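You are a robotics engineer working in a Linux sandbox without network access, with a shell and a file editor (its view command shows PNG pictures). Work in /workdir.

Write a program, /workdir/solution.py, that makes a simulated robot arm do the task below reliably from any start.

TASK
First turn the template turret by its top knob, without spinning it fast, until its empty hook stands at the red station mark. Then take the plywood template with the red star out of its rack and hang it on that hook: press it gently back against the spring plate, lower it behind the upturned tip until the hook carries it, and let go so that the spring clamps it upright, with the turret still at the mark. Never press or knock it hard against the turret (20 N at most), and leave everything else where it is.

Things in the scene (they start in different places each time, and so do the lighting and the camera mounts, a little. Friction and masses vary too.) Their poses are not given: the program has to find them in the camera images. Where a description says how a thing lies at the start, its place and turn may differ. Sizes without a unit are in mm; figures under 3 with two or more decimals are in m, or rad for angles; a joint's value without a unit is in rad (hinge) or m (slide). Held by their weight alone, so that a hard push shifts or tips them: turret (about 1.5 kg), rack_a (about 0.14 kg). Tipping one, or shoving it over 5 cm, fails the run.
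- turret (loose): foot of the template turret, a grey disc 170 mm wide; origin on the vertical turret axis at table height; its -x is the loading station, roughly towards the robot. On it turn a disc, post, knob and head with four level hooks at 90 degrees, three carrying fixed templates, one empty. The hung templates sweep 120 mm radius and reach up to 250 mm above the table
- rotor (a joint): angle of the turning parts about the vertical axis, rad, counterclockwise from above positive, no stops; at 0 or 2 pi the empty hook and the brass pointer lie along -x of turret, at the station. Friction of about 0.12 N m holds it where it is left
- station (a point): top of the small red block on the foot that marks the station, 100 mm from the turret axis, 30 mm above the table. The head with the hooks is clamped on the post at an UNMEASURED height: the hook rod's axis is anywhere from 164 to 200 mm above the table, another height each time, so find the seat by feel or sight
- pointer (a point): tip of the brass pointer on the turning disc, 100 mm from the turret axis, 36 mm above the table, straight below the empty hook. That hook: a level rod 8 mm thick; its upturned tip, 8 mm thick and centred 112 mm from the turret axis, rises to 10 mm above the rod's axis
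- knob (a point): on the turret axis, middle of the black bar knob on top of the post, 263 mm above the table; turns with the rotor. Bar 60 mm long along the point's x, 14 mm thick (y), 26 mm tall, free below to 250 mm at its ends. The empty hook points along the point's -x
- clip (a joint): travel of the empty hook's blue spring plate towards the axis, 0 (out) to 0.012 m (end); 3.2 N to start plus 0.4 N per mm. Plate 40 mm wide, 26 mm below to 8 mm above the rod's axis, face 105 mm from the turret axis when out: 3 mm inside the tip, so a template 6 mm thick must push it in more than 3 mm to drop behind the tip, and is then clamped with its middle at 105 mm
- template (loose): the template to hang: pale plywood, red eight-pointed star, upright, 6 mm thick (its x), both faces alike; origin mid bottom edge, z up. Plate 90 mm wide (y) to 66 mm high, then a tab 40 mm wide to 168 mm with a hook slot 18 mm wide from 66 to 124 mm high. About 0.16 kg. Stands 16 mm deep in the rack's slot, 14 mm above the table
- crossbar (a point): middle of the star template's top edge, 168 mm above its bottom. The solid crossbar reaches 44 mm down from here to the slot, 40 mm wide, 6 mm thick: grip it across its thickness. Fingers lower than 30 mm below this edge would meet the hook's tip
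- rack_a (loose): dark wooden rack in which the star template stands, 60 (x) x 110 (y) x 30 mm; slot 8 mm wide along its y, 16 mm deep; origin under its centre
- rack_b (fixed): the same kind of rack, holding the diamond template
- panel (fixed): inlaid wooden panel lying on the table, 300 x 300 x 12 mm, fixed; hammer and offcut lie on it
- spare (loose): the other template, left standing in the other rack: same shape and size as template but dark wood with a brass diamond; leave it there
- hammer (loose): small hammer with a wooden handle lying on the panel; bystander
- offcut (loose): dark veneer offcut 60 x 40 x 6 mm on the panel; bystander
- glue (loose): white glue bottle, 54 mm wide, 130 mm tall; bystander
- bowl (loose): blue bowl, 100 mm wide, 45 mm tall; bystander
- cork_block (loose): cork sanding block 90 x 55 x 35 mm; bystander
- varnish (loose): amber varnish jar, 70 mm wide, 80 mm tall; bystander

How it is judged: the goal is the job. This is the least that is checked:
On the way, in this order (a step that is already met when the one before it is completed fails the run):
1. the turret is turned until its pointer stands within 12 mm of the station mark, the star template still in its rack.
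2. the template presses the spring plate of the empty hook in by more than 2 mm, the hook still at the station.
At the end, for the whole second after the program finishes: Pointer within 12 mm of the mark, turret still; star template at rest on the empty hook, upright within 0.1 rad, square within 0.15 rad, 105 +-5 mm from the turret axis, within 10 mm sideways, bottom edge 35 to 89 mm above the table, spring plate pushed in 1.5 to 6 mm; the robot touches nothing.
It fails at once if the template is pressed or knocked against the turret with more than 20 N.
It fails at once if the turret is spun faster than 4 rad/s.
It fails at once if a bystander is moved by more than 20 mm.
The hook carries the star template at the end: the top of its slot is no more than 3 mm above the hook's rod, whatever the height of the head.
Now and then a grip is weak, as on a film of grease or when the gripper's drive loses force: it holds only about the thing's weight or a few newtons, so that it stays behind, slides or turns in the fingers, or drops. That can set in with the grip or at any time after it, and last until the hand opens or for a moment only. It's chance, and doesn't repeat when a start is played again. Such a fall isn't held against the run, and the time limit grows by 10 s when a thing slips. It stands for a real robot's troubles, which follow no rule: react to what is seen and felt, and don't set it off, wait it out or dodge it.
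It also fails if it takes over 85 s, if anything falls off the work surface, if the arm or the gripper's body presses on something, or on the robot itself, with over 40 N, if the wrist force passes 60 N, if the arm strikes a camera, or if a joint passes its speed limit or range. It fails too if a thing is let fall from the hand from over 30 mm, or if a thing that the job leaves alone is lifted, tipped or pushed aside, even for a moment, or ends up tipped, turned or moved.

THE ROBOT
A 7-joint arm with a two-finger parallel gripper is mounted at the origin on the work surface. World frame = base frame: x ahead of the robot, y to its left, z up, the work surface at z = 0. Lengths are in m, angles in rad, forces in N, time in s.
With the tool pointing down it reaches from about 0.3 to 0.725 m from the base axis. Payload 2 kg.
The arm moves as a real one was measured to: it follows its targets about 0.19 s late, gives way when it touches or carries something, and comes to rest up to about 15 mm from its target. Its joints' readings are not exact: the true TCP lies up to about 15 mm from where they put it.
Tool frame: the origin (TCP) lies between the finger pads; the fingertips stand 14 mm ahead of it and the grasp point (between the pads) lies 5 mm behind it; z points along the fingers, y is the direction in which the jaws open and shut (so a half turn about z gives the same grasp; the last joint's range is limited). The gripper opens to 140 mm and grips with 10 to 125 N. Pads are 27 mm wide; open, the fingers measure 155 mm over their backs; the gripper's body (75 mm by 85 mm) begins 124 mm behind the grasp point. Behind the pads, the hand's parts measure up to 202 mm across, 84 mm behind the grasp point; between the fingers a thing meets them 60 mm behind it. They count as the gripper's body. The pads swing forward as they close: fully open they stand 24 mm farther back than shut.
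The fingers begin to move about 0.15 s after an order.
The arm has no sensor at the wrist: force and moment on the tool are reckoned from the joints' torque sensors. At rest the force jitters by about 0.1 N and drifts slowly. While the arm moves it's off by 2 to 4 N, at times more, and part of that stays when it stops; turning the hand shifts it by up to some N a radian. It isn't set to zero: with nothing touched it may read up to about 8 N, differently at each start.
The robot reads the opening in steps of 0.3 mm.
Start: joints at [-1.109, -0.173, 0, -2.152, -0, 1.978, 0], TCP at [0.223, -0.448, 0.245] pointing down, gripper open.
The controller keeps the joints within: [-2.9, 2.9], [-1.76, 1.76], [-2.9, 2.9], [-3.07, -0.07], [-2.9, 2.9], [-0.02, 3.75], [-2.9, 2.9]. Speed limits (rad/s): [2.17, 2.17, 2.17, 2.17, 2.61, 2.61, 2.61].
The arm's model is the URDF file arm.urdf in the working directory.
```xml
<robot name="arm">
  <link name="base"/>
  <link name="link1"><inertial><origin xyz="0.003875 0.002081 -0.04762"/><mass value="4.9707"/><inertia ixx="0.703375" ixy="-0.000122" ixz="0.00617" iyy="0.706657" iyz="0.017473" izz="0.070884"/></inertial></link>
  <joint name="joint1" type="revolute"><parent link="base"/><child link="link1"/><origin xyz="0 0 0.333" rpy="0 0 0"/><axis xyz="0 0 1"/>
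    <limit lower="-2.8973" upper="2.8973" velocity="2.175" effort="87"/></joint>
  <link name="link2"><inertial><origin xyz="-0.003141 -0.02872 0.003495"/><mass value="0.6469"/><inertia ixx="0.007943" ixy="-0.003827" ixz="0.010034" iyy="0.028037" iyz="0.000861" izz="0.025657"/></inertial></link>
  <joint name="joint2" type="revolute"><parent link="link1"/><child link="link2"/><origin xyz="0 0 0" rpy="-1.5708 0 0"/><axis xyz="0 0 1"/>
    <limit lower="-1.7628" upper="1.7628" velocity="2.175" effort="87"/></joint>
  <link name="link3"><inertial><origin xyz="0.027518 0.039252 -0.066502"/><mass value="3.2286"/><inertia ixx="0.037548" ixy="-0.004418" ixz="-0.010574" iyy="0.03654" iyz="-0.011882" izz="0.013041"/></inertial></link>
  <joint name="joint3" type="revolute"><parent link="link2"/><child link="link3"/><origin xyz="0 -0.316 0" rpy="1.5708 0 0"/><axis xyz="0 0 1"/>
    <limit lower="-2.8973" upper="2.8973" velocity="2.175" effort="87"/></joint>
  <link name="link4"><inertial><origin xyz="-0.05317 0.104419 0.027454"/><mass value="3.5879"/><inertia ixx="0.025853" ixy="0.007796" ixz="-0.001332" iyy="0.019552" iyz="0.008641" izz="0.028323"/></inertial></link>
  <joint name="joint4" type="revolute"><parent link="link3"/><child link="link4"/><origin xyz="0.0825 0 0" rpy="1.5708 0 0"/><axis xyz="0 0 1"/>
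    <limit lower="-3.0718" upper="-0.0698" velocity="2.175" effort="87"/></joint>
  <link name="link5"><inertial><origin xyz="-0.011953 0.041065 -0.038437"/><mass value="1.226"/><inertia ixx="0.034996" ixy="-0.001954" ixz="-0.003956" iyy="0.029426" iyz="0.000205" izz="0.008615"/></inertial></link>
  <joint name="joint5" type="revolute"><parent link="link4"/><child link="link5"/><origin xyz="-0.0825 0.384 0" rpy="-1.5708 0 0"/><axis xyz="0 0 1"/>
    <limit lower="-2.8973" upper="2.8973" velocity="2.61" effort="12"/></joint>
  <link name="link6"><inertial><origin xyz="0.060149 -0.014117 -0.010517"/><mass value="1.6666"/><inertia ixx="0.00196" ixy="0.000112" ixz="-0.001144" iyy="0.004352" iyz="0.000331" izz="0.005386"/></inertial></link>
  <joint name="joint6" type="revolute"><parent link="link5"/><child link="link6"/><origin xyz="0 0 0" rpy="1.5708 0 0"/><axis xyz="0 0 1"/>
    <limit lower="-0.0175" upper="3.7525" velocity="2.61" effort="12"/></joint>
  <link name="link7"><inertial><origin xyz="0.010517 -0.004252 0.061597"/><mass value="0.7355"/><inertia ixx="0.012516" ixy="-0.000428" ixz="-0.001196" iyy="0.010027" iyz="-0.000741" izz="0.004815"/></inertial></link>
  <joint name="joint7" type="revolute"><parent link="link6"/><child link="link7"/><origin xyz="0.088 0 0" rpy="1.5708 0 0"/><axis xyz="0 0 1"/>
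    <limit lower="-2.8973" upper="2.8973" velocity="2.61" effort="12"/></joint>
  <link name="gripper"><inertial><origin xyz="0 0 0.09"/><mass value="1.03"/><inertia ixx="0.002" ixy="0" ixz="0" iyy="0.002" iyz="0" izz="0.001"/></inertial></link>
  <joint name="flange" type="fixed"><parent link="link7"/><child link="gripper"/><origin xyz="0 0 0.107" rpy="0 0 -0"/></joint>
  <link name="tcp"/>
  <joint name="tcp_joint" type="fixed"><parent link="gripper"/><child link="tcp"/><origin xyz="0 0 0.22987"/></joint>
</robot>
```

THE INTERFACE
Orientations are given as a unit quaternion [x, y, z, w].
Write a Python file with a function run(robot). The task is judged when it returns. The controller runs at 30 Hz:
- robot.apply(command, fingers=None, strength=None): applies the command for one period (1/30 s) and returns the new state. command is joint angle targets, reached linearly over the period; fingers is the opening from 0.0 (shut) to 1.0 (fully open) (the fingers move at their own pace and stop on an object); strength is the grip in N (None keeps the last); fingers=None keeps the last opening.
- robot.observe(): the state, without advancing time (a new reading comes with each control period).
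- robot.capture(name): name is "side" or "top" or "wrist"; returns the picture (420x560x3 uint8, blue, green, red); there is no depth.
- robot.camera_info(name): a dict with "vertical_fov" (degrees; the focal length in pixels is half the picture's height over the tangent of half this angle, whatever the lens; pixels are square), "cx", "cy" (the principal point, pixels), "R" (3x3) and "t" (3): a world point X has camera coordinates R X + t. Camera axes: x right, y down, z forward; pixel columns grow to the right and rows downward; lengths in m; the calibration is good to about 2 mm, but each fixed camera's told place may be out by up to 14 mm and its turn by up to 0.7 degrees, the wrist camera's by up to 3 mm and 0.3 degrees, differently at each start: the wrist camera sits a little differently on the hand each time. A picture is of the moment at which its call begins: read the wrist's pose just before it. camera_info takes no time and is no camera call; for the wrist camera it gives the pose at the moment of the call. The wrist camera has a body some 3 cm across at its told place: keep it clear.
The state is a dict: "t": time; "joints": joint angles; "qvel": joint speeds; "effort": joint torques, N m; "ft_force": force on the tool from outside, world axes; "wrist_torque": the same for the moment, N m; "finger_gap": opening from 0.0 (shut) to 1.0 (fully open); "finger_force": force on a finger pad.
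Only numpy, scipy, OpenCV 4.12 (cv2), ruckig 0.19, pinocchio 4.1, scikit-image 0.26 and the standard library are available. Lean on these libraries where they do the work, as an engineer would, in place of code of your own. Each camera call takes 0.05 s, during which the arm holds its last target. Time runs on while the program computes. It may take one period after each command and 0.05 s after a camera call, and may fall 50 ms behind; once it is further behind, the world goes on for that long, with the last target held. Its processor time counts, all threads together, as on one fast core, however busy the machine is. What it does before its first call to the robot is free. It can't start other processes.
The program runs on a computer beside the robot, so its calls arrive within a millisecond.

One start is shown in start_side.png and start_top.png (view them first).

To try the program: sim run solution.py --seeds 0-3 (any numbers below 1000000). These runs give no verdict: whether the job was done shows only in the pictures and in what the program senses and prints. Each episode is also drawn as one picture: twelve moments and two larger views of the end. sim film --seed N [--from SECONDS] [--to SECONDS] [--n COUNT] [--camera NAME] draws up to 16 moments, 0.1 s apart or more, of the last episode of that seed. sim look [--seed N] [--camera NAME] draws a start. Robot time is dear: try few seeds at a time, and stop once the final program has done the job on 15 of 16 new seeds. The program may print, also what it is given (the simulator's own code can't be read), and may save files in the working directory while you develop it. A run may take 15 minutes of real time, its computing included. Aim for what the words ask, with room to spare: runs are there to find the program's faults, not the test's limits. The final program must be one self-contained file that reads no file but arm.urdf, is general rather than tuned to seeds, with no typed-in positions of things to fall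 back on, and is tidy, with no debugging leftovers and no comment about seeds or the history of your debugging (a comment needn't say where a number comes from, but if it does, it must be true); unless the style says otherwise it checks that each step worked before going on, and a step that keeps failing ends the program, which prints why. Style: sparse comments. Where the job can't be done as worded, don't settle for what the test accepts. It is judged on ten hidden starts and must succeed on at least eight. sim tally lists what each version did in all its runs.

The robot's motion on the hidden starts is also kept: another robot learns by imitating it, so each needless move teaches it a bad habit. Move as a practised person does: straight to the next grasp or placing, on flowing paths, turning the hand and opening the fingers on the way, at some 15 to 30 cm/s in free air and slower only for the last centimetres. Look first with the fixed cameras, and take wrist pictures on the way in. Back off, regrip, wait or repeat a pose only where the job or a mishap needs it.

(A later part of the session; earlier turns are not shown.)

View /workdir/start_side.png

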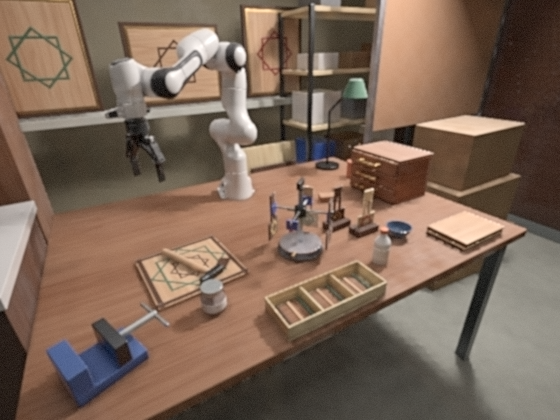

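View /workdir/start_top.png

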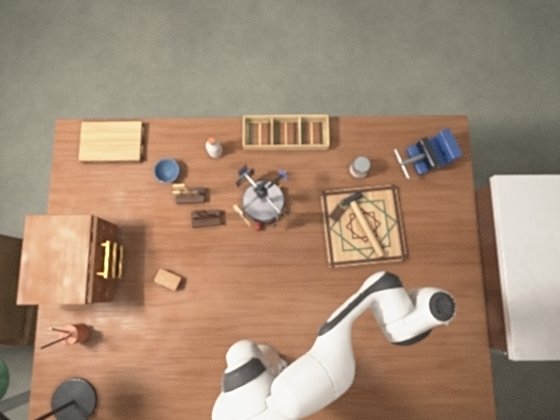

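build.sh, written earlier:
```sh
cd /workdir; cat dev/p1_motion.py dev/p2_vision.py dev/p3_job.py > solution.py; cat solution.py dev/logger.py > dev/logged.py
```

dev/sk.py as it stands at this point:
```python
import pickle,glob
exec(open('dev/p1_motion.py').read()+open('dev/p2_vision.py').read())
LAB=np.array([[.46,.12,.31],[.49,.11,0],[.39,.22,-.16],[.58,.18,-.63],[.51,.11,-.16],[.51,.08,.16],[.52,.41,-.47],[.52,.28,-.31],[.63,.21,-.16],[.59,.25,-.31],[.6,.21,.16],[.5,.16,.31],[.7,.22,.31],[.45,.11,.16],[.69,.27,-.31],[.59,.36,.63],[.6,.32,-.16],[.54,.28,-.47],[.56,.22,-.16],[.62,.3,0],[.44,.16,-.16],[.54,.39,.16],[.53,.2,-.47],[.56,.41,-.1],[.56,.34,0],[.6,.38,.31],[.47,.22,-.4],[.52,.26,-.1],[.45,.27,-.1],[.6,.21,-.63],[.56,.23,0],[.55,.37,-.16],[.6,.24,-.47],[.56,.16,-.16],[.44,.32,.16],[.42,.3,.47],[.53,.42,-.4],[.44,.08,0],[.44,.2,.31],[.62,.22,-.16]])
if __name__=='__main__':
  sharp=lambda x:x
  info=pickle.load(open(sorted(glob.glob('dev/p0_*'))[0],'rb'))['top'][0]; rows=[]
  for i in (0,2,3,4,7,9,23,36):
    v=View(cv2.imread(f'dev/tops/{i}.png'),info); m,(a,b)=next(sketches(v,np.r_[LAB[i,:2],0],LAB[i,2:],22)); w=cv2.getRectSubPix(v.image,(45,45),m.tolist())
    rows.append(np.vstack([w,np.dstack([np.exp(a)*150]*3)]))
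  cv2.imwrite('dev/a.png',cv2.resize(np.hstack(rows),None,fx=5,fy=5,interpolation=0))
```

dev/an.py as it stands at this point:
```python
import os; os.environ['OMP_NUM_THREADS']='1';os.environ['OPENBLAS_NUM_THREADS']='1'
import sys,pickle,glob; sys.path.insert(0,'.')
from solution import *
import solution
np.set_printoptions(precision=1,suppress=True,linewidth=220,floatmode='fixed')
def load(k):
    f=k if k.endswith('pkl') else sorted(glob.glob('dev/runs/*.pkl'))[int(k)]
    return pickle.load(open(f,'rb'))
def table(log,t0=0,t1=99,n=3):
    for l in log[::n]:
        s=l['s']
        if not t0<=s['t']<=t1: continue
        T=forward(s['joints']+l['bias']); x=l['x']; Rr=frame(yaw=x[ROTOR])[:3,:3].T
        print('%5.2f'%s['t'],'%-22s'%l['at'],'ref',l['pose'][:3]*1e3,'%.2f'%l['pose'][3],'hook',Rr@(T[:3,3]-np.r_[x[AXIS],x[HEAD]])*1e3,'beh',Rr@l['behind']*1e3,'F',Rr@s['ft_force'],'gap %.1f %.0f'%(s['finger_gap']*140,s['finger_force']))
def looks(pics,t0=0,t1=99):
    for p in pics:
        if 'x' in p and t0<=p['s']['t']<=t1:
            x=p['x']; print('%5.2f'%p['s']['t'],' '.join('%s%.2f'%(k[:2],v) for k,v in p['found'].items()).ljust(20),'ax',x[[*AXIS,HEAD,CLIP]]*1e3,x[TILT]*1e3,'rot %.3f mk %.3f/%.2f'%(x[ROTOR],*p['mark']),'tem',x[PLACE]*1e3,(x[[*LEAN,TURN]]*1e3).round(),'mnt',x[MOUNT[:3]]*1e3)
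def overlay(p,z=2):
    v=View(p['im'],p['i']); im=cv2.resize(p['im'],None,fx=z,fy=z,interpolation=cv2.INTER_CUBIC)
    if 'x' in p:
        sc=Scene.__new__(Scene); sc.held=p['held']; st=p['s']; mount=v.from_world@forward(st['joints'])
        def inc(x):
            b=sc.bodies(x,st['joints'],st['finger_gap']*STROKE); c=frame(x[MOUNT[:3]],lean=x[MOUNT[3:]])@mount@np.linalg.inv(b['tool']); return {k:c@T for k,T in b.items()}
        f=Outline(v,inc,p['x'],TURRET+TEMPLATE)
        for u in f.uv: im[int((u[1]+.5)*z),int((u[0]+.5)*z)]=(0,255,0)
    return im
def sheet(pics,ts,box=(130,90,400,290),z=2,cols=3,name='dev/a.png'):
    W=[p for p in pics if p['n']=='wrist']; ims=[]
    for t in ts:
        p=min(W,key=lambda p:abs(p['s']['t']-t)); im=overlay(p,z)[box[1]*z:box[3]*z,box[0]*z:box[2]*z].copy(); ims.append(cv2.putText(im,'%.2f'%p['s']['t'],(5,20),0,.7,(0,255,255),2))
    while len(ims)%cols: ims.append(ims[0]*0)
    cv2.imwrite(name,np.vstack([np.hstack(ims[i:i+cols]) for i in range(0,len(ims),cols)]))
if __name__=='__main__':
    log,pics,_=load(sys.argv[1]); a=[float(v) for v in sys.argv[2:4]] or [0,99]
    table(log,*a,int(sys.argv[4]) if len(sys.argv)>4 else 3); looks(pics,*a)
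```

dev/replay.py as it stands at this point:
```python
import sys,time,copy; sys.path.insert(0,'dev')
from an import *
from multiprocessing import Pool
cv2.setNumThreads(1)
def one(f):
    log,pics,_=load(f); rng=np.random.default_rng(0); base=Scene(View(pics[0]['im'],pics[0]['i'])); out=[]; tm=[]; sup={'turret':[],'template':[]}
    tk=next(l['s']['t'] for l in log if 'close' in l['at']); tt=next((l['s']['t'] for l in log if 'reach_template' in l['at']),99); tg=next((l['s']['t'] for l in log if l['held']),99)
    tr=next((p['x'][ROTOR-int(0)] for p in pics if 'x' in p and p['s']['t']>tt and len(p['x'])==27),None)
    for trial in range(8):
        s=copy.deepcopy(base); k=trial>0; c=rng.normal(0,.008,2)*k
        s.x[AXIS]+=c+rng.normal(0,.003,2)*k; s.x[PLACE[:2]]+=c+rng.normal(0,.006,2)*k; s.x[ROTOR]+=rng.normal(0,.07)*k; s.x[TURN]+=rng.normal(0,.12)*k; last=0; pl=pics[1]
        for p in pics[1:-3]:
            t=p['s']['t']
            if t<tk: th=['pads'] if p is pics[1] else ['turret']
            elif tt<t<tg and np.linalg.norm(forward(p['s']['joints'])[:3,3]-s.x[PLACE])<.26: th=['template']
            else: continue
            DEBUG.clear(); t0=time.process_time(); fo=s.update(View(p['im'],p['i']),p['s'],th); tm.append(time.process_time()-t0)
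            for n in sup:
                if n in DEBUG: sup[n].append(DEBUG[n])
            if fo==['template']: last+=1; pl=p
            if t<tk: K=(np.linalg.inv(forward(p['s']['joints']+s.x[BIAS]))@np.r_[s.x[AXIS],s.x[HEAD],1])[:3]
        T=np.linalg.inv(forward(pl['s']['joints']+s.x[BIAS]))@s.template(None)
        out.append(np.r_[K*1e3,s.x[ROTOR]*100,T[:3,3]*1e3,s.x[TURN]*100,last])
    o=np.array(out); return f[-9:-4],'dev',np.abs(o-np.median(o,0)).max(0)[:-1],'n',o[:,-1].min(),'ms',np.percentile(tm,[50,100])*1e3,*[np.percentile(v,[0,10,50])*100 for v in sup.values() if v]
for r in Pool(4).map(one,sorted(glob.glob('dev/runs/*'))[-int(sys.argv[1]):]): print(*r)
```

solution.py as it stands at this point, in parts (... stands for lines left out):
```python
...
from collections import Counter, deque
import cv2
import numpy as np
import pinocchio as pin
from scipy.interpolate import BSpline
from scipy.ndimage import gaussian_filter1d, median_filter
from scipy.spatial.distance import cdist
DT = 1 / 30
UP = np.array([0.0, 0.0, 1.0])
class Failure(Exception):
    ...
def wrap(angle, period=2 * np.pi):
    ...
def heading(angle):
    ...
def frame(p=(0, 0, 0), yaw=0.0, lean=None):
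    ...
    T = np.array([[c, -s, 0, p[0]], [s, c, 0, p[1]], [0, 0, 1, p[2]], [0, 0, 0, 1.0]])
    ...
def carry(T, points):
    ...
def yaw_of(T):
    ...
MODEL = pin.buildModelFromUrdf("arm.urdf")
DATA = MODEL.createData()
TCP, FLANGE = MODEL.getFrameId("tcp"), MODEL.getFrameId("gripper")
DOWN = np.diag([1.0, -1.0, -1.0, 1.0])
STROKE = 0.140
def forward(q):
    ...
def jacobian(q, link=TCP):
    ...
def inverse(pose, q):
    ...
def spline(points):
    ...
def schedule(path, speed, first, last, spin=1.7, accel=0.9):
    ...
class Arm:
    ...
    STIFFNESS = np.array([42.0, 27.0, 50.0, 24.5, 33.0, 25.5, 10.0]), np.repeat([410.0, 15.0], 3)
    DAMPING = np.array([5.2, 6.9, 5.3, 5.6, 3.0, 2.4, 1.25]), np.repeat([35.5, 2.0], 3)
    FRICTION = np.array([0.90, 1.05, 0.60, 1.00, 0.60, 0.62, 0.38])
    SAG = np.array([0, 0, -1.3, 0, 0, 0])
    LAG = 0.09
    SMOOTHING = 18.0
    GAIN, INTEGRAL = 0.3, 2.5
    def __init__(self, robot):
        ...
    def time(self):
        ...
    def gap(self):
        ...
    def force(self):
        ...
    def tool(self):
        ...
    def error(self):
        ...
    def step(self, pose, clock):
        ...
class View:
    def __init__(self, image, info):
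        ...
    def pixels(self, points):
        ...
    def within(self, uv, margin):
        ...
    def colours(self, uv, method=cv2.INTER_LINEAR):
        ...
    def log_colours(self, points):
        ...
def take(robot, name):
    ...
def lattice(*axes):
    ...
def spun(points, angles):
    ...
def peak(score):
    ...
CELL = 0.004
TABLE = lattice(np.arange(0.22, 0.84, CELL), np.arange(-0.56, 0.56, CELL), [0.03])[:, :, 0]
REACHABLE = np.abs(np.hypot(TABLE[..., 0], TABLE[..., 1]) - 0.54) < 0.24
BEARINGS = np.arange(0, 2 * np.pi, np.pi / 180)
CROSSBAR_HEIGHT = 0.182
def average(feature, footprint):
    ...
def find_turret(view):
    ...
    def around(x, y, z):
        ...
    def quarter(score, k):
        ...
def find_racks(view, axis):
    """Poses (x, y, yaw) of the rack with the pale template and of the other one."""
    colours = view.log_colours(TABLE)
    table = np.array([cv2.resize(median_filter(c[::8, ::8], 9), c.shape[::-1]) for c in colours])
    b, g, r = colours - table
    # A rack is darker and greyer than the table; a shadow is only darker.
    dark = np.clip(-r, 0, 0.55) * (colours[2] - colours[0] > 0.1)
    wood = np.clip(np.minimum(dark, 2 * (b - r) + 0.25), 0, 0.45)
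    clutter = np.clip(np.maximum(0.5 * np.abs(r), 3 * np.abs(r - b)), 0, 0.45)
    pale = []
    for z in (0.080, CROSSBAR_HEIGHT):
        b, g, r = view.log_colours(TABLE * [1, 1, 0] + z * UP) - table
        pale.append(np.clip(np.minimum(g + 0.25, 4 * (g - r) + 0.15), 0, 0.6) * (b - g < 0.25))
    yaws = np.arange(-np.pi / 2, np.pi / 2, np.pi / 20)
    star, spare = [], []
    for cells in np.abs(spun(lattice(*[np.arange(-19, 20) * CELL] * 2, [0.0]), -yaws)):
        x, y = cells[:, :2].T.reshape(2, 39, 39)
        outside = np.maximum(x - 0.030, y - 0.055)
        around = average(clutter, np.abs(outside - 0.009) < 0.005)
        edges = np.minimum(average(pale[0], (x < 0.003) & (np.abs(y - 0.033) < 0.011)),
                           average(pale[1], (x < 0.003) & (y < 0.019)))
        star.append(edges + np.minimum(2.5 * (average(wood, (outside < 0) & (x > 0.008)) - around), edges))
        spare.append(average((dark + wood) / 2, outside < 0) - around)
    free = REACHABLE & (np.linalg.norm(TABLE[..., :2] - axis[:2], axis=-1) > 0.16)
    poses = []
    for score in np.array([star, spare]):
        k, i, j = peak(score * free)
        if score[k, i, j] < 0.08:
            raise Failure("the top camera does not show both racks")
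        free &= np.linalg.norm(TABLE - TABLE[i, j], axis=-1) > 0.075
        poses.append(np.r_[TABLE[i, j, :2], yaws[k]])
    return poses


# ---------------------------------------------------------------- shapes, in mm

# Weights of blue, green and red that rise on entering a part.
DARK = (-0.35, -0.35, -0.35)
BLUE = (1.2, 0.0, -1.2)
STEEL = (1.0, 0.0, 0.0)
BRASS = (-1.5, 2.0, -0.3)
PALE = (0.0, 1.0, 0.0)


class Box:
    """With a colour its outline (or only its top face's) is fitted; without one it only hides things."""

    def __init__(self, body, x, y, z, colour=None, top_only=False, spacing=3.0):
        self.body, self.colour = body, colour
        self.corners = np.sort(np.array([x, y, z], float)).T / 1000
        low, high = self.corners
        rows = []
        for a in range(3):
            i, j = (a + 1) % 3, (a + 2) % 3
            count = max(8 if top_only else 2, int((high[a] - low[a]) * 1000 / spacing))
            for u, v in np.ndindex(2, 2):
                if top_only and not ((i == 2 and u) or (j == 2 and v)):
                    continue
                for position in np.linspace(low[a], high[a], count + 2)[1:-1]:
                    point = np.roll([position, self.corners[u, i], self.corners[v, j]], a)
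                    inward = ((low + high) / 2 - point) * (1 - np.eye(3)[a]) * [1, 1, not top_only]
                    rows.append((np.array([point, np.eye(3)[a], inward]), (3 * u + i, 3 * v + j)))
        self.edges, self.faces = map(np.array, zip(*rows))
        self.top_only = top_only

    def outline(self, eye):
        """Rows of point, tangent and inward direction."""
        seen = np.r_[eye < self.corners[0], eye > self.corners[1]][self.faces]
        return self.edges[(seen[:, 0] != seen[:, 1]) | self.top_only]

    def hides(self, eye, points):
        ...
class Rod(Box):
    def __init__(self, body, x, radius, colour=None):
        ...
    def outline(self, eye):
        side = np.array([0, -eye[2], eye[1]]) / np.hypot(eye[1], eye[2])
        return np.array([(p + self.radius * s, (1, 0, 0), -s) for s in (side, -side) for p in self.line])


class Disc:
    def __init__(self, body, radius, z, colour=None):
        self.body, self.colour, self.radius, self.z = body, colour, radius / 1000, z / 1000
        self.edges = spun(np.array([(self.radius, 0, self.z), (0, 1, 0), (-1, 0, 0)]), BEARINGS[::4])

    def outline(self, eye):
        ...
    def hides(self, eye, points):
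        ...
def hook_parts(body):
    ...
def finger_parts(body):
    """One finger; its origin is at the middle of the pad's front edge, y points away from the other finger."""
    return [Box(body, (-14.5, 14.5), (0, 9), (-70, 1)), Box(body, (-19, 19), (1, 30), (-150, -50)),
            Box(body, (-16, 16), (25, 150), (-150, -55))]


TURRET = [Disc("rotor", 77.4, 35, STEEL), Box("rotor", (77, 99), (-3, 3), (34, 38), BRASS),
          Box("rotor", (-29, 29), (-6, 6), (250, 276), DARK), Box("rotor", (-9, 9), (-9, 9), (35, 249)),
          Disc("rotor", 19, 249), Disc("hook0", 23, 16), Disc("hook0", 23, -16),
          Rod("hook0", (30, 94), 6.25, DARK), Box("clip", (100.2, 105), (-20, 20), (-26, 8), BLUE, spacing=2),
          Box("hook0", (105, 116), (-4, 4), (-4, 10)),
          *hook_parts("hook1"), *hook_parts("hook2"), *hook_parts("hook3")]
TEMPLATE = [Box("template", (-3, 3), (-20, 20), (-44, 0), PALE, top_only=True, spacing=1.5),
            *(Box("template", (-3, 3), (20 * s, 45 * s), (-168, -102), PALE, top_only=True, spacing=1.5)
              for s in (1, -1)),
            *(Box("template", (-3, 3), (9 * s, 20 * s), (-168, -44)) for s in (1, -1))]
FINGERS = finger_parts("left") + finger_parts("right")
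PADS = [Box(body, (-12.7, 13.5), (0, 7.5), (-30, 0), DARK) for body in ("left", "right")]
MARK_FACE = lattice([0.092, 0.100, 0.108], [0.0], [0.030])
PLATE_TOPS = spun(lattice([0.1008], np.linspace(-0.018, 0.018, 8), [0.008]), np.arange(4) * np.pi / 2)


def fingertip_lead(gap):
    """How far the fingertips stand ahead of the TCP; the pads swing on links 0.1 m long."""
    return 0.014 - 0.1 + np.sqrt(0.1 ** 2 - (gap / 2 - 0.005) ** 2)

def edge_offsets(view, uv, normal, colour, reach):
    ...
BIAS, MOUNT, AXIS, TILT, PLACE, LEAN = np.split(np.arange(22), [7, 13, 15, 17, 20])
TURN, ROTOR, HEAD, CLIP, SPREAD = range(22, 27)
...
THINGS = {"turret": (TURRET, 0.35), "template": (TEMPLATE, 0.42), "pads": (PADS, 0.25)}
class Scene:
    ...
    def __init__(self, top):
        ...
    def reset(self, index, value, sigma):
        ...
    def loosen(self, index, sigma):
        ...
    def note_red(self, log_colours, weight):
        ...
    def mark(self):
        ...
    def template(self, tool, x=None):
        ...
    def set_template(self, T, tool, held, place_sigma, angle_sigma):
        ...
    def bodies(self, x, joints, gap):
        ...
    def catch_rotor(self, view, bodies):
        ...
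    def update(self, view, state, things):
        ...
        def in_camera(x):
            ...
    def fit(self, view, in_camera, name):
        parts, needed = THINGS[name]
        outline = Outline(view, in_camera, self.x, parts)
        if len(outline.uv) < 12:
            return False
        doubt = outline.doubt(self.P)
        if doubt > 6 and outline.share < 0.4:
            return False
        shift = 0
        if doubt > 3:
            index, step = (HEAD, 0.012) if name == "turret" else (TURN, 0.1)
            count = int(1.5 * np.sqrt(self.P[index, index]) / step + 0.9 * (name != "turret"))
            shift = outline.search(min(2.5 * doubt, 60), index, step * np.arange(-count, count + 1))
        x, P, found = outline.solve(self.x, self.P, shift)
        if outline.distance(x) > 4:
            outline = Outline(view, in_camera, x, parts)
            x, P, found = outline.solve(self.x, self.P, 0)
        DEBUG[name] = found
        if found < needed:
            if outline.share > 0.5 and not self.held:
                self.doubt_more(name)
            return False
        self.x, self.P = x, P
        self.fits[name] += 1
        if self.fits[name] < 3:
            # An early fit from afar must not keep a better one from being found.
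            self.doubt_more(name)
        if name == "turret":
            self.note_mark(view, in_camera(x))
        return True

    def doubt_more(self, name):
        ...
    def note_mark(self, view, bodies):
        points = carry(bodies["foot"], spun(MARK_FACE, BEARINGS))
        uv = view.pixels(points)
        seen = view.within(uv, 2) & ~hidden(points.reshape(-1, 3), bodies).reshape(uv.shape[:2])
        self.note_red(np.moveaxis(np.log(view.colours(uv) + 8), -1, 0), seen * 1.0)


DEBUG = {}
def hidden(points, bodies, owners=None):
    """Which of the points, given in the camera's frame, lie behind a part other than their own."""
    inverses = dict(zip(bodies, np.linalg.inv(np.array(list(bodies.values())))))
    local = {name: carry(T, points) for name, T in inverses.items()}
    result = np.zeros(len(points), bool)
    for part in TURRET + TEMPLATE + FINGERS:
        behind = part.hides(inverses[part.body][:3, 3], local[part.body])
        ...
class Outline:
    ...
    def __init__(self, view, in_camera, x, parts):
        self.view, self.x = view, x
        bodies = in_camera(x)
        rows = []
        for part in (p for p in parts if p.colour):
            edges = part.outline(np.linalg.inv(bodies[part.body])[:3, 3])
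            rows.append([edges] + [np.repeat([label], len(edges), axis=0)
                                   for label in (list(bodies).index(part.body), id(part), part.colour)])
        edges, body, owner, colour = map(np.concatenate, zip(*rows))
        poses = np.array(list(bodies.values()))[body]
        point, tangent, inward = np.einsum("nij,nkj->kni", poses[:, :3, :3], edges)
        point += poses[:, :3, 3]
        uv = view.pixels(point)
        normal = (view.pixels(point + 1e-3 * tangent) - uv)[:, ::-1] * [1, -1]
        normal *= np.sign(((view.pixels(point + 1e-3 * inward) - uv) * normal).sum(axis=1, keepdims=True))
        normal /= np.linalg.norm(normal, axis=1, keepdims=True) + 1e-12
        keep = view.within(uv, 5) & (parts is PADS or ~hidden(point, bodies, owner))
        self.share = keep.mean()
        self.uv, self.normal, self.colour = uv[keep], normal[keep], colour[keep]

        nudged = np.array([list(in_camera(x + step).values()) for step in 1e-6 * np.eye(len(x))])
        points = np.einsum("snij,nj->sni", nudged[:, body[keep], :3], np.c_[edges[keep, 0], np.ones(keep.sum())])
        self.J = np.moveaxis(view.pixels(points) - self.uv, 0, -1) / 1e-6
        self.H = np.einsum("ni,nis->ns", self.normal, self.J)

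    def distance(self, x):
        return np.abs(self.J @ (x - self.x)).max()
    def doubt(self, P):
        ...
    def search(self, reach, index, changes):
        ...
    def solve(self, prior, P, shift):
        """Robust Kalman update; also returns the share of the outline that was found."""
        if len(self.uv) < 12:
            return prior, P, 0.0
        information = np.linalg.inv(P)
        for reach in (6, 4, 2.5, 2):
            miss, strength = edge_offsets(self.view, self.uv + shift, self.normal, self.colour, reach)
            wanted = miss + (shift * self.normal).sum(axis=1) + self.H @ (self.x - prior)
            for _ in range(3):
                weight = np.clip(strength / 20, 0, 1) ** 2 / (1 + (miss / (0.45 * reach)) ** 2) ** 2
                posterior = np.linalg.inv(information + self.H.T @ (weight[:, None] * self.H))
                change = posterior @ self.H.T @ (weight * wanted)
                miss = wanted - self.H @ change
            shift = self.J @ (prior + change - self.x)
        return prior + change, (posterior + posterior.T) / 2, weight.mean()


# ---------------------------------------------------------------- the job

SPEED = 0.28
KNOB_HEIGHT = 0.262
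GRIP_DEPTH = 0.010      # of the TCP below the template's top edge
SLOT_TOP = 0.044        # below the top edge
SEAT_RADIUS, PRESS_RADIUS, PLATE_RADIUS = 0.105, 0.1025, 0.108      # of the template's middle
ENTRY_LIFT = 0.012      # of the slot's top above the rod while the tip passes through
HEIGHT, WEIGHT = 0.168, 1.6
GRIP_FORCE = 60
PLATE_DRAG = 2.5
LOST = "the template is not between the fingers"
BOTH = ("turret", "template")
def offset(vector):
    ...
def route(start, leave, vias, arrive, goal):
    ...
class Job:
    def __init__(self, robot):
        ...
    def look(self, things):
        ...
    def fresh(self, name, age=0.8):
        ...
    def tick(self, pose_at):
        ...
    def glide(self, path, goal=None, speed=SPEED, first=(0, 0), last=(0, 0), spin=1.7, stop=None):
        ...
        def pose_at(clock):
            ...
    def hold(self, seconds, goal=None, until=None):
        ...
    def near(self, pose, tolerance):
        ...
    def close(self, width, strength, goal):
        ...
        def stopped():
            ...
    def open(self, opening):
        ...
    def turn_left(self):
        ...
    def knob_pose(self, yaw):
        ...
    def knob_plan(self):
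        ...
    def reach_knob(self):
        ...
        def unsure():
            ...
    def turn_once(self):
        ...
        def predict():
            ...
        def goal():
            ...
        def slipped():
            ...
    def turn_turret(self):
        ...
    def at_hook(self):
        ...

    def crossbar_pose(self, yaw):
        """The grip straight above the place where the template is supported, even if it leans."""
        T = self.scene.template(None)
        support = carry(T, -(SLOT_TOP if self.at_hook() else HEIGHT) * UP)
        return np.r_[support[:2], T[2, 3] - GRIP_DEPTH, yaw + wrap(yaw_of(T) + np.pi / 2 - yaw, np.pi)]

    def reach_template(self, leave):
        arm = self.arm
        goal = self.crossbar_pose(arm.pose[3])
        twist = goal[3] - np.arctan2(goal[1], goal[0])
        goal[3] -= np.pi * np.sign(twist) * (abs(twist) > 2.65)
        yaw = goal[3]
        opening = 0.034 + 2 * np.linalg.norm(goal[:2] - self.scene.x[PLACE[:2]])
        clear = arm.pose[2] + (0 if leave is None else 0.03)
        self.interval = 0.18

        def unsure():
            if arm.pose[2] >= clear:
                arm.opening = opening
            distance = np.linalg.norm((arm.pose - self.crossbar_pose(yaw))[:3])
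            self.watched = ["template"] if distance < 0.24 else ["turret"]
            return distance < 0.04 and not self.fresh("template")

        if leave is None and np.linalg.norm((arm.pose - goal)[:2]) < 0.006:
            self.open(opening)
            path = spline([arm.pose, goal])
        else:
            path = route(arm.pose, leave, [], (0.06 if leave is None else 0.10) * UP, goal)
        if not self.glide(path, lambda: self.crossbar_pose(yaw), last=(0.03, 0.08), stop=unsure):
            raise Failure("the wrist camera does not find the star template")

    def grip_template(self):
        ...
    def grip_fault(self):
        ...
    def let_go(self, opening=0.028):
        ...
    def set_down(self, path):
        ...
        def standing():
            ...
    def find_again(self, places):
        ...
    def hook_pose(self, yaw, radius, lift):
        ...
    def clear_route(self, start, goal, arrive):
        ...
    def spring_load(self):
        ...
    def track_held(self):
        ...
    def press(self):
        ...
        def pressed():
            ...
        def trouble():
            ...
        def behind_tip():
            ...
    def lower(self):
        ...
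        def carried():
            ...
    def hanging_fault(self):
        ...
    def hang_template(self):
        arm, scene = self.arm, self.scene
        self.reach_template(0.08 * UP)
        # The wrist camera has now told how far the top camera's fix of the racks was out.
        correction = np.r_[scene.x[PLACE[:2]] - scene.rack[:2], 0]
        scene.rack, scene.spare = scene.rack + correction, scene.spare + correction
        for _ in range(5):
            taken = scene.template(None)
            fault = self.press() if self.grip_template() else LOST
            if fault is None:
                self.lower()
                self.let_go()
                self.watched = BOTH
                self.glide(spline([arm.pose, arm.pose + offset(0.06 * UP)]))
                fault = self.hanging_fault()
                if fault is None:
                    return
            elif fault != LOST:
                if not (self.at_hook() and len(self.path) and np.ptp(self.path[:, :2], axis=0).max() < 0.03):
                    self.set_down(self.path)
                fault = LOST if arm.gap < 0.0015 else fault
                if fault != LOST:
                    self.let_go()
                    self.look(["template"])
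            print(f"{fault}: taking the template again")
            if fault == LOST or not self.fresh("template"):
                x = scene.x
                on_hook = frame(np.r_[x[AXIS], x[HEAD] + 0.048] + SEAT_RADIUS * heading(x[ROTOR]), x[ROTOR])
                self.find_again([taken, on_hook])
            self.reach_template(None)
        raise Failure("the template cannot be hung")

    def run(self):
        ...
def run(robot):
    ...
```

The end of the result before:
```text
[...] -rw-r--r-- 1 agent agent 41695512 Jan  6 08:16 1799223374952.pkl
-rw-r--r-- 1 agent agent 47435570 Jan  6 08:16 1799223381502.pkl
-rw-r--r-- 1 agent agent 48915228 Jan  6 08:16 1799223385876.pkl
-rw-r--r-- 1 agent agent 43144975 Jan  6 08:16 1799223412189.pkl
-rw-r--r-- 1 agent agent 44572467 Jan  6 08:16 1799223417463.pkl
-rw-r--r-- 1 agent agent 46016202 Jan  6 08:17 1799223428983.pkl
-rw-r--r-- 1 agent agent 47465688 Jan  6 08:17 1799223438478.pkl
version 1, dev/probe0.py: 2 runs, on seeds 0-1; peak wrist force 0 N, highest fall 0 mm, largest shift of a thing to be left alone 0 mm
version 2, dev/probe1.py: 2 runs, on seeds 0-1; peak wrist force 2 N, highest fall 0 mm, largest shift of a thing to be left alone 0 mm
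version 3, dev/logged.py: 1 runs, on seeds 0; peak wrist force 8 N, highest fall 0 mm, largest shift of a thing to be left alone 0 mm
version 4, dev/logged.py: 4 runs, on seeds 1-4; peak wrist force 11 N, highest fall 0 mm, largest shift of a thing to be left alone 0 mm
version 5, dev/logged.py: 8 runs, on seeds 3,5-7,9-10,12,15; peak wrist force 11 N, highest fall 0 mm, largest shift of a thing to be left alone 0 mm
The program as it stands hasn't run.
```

```bash
cd /workdir && cp -r dev/p1_motion.py dev/p2_vision.py dev/p3_job.py /tmp/ && python - <<'E'
import re
p=open('dev/p2_vision.py').read()
p=p.replace('''    """With a colour its outline (or only its top face's) is fitted; without one it only hides things."""

    def __init__(self, body, x, y, z, colour=None, top_only=False, spacing=3.0):''','''    """With a colour its outline (or only its top face's) is fitted; without one it only hides things."""

    def __init__(self, body, x, y, z, colour=None, top_only=False, spacing=3.0):''')
p=p.replace('''                    rows.append((np.array([point, np.eye(3)[a], inward]), (3 * u + i, 3 * v + j)))''','''                    rows.append((np.array([point, point, np.eye(3)[a], inward]), (3 * u + i, 3 * v + j)))''')
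p=p.replace('''        """Rows of point, tangent and inward direction."""
        seen = np.r_[eye < self.corners[0], eye > self.corners[1]][self.faces]
        return self.edges[(seen[:, 0] != seen[:, 1]) | self.top_only]
''','''        """Rows of point, its twin, tangent and inward direction."""
        seen = np.r_[eye < self.corners[0], eye > self.corners[1]][self.faces]
        if not self.top_only:
            return self.edges[seen[:, 0] != seen[:, 1]]
        # A side face that is lit like the top shows its lower edge instead of the upper one.
        edges = self.edges.copy()
        edges[seen.all(axis=1), 1, 2] = self.corners[0, 2]
        return edges
''')
p=p.replace('''        return np.array([(p + self.radius * s, (1, 0, 0), -s) for s in (side, -side) for p in self.line])''','''        return np.array([(p, p, (1, 0, 0), -s) for s in (side, -side) for p in self.line + self.radius * s])''')
p=p.replace('''        self.edges = spun(np.array([(self.radius, 0, self.z), (0, 1, 0), (-1, 0, 0)]), BEARINGS[::4])''','''        self.edges = spun(np.array([(self.radius, 0, self.z)] * 2 + [(0, 1, 0), (-1, 0, 0)]), BEARINGS[::4])''')
p=p.replace('''Box("template", (-3, 3), (-20, 20), (-44, 0), PALE, top_only=True, spacing=1.5),''','''Box("template", (-3, 3), (-20, 20), (-102, 0), PALE, top_only=True, spacing=1.5),''')
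p=p.replace('''              for s in (1, -1)),
            *(Box("template", (-3, 3), (9 * s, 20 * s), (-168, -44)) for s in (1, -1))]''','''              for s in (1, -1)),
            Box("template", (-3, 3), (-20, 20), (-168, -102))]''')
p=p.replace("[0.0], [0.030])\nPLATE","[0.0], [0.016])\nPLATE")
p=p.replace('''        point, tangent, inward = np.einsum("nij,nkj->kni", poses[:, :3, :3], edges)
        point += poses[:, :3, 3]
''','''        point, twin, tangent, inward = np.einsum("nij,nkj->kni", poses[:, :3, :3], edges)
        point, twin = point + poses[:, :3, 3], twin + poses[:, :3, 3]
''')
p=p.replace('''        self.uv, self.normal, self.colour = uv[keep], normal[keep], colour[keep]

        nudged = np.array([list(in_camera(x + step).values()) for step in 1e-6 * np.eye(len(x))])
        points = np.einsum("snij,nj->sni", nudged[:, body[keep], :3], np.c_[edges[keep, 0], np.ones(keep.sum())])
        self.J = np.moveaxis(view.pixels(points) - self.uv, 0, -1) / 1e-6
        self.H = np.einsum("ni,nis->ns", self.normal, self.J)
''','''        self.uv, self.normal, self.colour = uv[keep], normal[keep], colour[keep]

        both = view.pixels(np.array([point[keep], twin[keep]]))
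        nudged = np.array([list(in_camera(x + step).values()) for step in 1e-6 * np.eye(len(x))])[:, body[keep]]
        points = nudged[..., :3, :3] @ edges[keep, :2].swapaxes(1, 2) + nudged[..., :3, 3:]
        J = np.moveaxis(view.pixels(points.transpose(0, 3, 1, 2)) - both, 0, -1) / 1e-6
        self.J, self.H = J[0], np.einsum("ni,knis->kns", self.normal, J)
        self.apart = ((both - self.uv) * self.normal).sum(axis=-1)
''')
a=p.index('        information = np.linalg.inv(P)')
p=p[:a]+'''        information = np.linalg.inv(P)
        rows, aside = np.arange(len(self.uv)), np.zeros(len(self.uv))
        for reach in (6, 4, 2.5, 2):
            start = self.uv + shift + aside[:, None] * self.normal
            miss, strength = edge_offsets(self.view, start, self.normal, self.colour, reach)
            wanted = miss + ((start - self.uv) * self.normal).sum(axis=1) - self.apart + self.H @ (self.x - prior)
            misses = miss + aside - self.apart
            for _ in range(3):
                pick = np.argmin(np.abs(misses), axis=0), rows
                H = self.H[pick]
                weight = np.clip(strength / 20, 0, 1) ** 2 / (1 + (misses[pick] / (0.45 * reach)) ** 2) ** 2
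                posterior = np.linalg.inv(information + H.T @ (weight[:, None] * H))
                change = posterior @ H.T @ (weight * wanted[pick])
                misses = wanted - self.H @ change
            shift = self.J @ (prior + change - self.x)
            aside = self.apart[pick] + (H - self.H[0]) @ (prior + change - self.x)
        return prior + change, (posterior + posterior.T) / 2, weight.mean()
'''
p=p.replace("        DEBUG[name] = found\n","").replace("DEBUG = {}\n","")
open('dev/p2_vision.py','w').write(p)
l=open('dev/logger.py').read()
open('dev/hook.py','w').write('''DEBUG={}; _NAME=[None]; _fit=Scene.fit; _solve=Outline.solve
def _fit2(s,v,c,n): _NAME[0]=n; return _fit(s,v,c,n)
def _solve2(s,*a): r=_solve(s,*a); DEBUG[_NAME[0]]=r[2]; return r
Scene.fit=_fit2; Outline.solve=_solve2
''')
open('dev/build.sh','w').write('cd /workdir; cat dev/p1_motion.py dev/p2_vision.py dev/p3_job.py > solution.py; cat solution.py dev/hook.py dev/logger.py > dev/logged.py')
a=open('dev/an.py').read().replace("import solution\n","import solution\nexec(open('dev/hook.py').read())\n"); open('dev/an.py','w').write(a)
E
cat > dev/replay2.py <<'E'
import sys,time,copy; sys.path.insert(0,'dev')
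from an import *
from multiprocessing import Pool
cv2.setNumThreads(1)
def rel(s,tool):
    x=s.x; return carry(np.linalg.inv(frame([*x[AXIS],x[HEAD]+.004],x[ROTOR]))@s.template(tool),-SLOT_TOP*UP)*1e3
def one(f):
    log,pics,_=load(f); s=Scene(View(pics[0]['im'],pics[0]['i'])); W=[p for p in pics if 'x' in p]
    tt=next(l['s']['t'] for l in log if 'reach_template' in l['at']); o=[f[-9:-4]]; prev=None; sup=[]
    for p in W:
        t=p['s']['t']; st=p['s']
        if t<tt-.01 or not any('template' in q['found'] for q in W if q['s']['t']<=t):
            s.update(View(p['im'],p['i']),st,[]); s.x,s.P=p['x'].copy(),p['P'].copy(); s.fits['turret']=5
            if p['found'].get('turret',0)>0:
                mount=View(p['im'],p['i']).from_world@forward(st['joints']); b=s.bodies(s.x,st['joints'],st['finger_gap']*STROKE); c=frame(s.x[MOUNT[:3]],lean=s.x[MOUNT[3:]])@mount@np.linalg.inv(b['tool']); s.note_mark(View(p['im'],p['i']),{k:c@T for k,T in b.items()})
            continue
        tool=forward(st['joints']+s.x[BIAS])
        if p['held'] and not s.held:
            l=next(l for l in log if l['held'] and l['s']['t']>prev['s']['t']); tl=forward(l['s']['joints']+s.x[BIAS])
            o+=['grip lean',s.x[LEAN]*1e3]
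            s.set_template(s.template(None),tl,True,.001,[.01,.006,.006]); s.x[[PLACE[1],LEAN[1]]]=0; s.x[TURN]-=wrap(s.x[TURN]-np.pi/2,np.pi); H=[]
        if s.held and not p['held']:
            l=next(l for l in log if not l['held'] and l['s']['t']>prev['s']['t']); tl=forward(l['s']['joints']+s.x[BIAS])
            H=np.array(H); o+=['held x,z,piv',H.min(0),H.max(0),'seat',rel(s,tl)]
            s.x[LEAN[1]]=0; s.set_template(s.template(tl),None,False,.003,[.02,.01,.02]); s.reset([CLIP],.003*(rel(s,None)[0]<122),.002); s.reset(TILT,0,5e-4); s.loosen([ROTOR,*AXIS],[.01,.001,.001])
        if s.held:
            s.loosen([*PLACE[::2],LEAN[0]],[.0003,.002,.01])
            if rel(s,tool)[0]<122: s.reset([CLIP],p['x'][CLIP],.0015); s.reset(TILT,0,.002); s.loosen([LEAN[1],ROTOR],[.01,.003])
        DEBUG.clear(); s.update(View(p['im'],p['i']),st,p['things']); prev=p; sup.append(DEBUG.get('template',np.nan))
        if s.held: H.append(s.x[[*PLACE[::2],LEAN[0]]]*1e3)
    o+=['end',rel(s,None),s.x[LEAN]*1e3,'mark %.3f/%.2f'%(wrap(s.mark()[0]-s.x[ROTOR]),s.mark()[1]),np.nanpercentile(sup,[0,50])*100]
    return o
for r in Pool(4).map(one,sorted(glob.glob('dev/runs/*'))[-int(sys.argv[1]):]): print(*r)
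E
echo OLD; python dev/replay2.py 8; sh dev/build.sh; echo NEW; python dev/replay2.py 8; python dev/replay.py 8
```

```text
OLD
74820 grip lean [-0.9 -0.7] held x,z,piv [-1.3  9.3 23.3] [-1.0 11.0 25.3] seat [106.2  -0.3  -0.4] end [105.3  -0.3   0.7] [25.7 11.9] mark -0.041/0.43 [54.0 66.9]
74952 grip lean [-0.5  0.7] held x,z,piv [-3.4  7.4  8.1] [-2.1  8.7 18.3] seat [106.1  -0.9  -2.3] end [105.2   0.8   1.0] [35.9 10.8] mark -0.032/0.36 [53.4 58.9]
81502 grip lean [-0.6  0.3] held x,z,piv [ 0.4  9.0 -4.4] [ 1.0 10.2 -0.4] seat [105.8  -0.6  -0.6] end [105.3  -0.4  -0.3] [-0.9 10.9] mark -0.011/0.39 [65.4 74.7]
85876 grip lean [-1.1 -2.7] held x,z,piv [-2.0  7.6 16.8] [-1.8  9.1 24.5] seat [ 195.3 -345.1  -61.5] grip lean [25.7 -3.2] held x,z,piv [ 2.8 10.8 28.8] [ 3.3 12.0 30.6] seat [106.1  -1.4   1.5] end [105.1  -0.7   1.3] [39.5 15.9] mark -0.046/0.41 [47.3 62.0]
12189 grip lean [-0.5  0.9] held x,z,piv [-2.6  8.9 27.0] [-2.2 11.0 33.0] seat [105.7  -0.8  -1.6] end [105.2   0.2  -2.4] [46.3 10.1] mark -0.034/0.38 [63.1 68.4]
17463 grip lean [-1.2  2.1] held x,z,piv [-1.8  9.4 -5.3] [-0.7 11.9 24.7] seat [105.3  -1.2   1.1] end [104.8  -1.0   1.5] [26.4 14.9] mark -0.027/0.42 [42.7 57.1]
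28983 grip lean [-0.8  0.1] held x,z,piv [  0.6   5.3 -16.0] [ 1.6  9.1 -7.4] seat [106.2  -0.8  -1.4] end [104.8  -0.6  -1.1] [-6.5  1.5] mark 0.036/0.28 [59.2 68.7]
38478 grip lean [-1.7  1.3] held x,z,piv [  0.8   7.4 -16.0] [ 2.3  9.5 -3.1] seat [105.4  -0.6  -4.2] end [105.1   0.2  -2.6] [-33.0  -5.2] mark 0.007/0.27 [29.6 63.3]
NEW
74820 grip lean [-0.7  1.1] held x,z,piv [-0.9  8.4 -5.5] [-0.7  9.6 -3.9] seat [106.2   1.4  -2.2] end [105.4  -1.7  -2.8] [-3.3 12.1] mark -0.022/0.44 [61.5 70.0]
74952 grip lean [-0.6  1.8] held x,z,piv [-1.1  7.2 -3.3] [-0.4  9.1  0.2] seat [106.3   2.0  -1.7] end [105.3   0.9   0.7] [37.2 12.8] mark -0.017/0.35 [52.7 56.7]
81502 grip lean [-0.6  0.4] held x,z,piv [ 0.4  8.8 -4.4] [ 1.1 10.1 -0.4] seat [105.8  -0.6  -0.7] end [105.2  -0.5  -0.6] [-1.7 11.6] mark -0.016/0.40 [66.8 76.9]
85876 grip lean [-0.8 -2.4] held x,z,piv [ -1.5   6.3 -12.0] [-1.4  7.8 -3.5] seat [ 195.5 -343.6  -62.9] grip lean [-4.9  0.1] held x,z,piv [ 3.8  8.3 -7.6] [ 4.0  9.2 -6.5] seat [106.1   1.2  -1.8] end [105.1  -0.7   1.3] [38.5 15.8] mark -0.037/0.42 [47.1 65.3]
12189 grip lean [-0.9  1.4] held x,z,piv [-2.6  8.4 -4.0] [-1.7  9.8  0.9] seat [105.8   0.9  -2.5] end [105.1  -0.1  -1.5] [41.6 10.2] mark -0.029/0.36 [66.3 71.5]
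17463 grip lean [-0.6  2.1] held x,z,piv [ -1.8   8.6 -11.5] [-0.5 12.1 -4.7] seat [105.2   0.1   2.0] end [104.9  -1.2   2.5] [21.5 16.7] mark -0.019/0.40 [43.8 65.9]
28983 grip lean [-0.9 -1.1] held x,z,piv [  0.6   5.4 -15.8] [ 1.5  9.1 -6.8] seat [106.2  -0.8  -1.4] end [104.8  -0.6  -1.1] [-6.6  1.4] mark 0.034/0.28 [63.5 68.7]
38478 grip lean [-1.7 -0.0] held x,z,piv [  0.8   5.1 -17.2] [ 2.5  9.7 -3.0] seat [105.3  -0.8  -6.6] end [105.3  -0.9  -5.8] [-39.5   2.7] mark -0.003/0.30 [38.7 65.0]
74820 dev [0.4 0.0 0.6 1.2 0.1 0.0 0.1 1.2] n 6.0 ms [17.9 45.3] [54.5 57.6 63.0] [68.9 69.2 75.5]
74952 dev [0.0 0.0 0.1 1.0 0.1 0.0 0.2 1.0] n 6.0 ms [11.7 44.8] [53.5 53.7 58.3] [69.3 69.4 85.3]
81502 dev [0.1 0.0 0.3 1.1 0.1 0.0 0.2 1.2] n 4.0 ms [ 9.4 57.6] [32.6 36.7 63.1] [80.7 81.4 84.9]
85876 dev [0.3 0.1 0.8 0.9 0.0 0.0 0.3 0.9] n 7.0 ms [12.9 53.2] [33.5 33.7 67.8] [78.8 79.4 81.5]
12189 dev [0.3 0.1 1.4 0.9 0.2 0.1 0.9 1.0] n 7.0 ms [15.0 56.9] [12.5 16.0 64.5] [76.2 80.4 84.2]
17463 dev [0.0 0.0 0.1 0.7 0.1 0.0 0.2 0.6] n 7.0 ms [12.7 49.6] [25.8 29.4 60.0] [73.9 74.2 88.3]
28983 dev [0.0 0.0 0.1 1.0 0.0 0.0 0.2 0.8] n 4.0 ms [12.7 44.4] [49.6 49.8 56.5] [52.5 77.0 79.5]
38478 dev [0.7 0.1 2.4 0.8 5.9 0.1 4.3 0.9] n 6.0 ms [18.6 59.6] [18.5 31.7 38.2] [38.2 41.4 72.7]
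```

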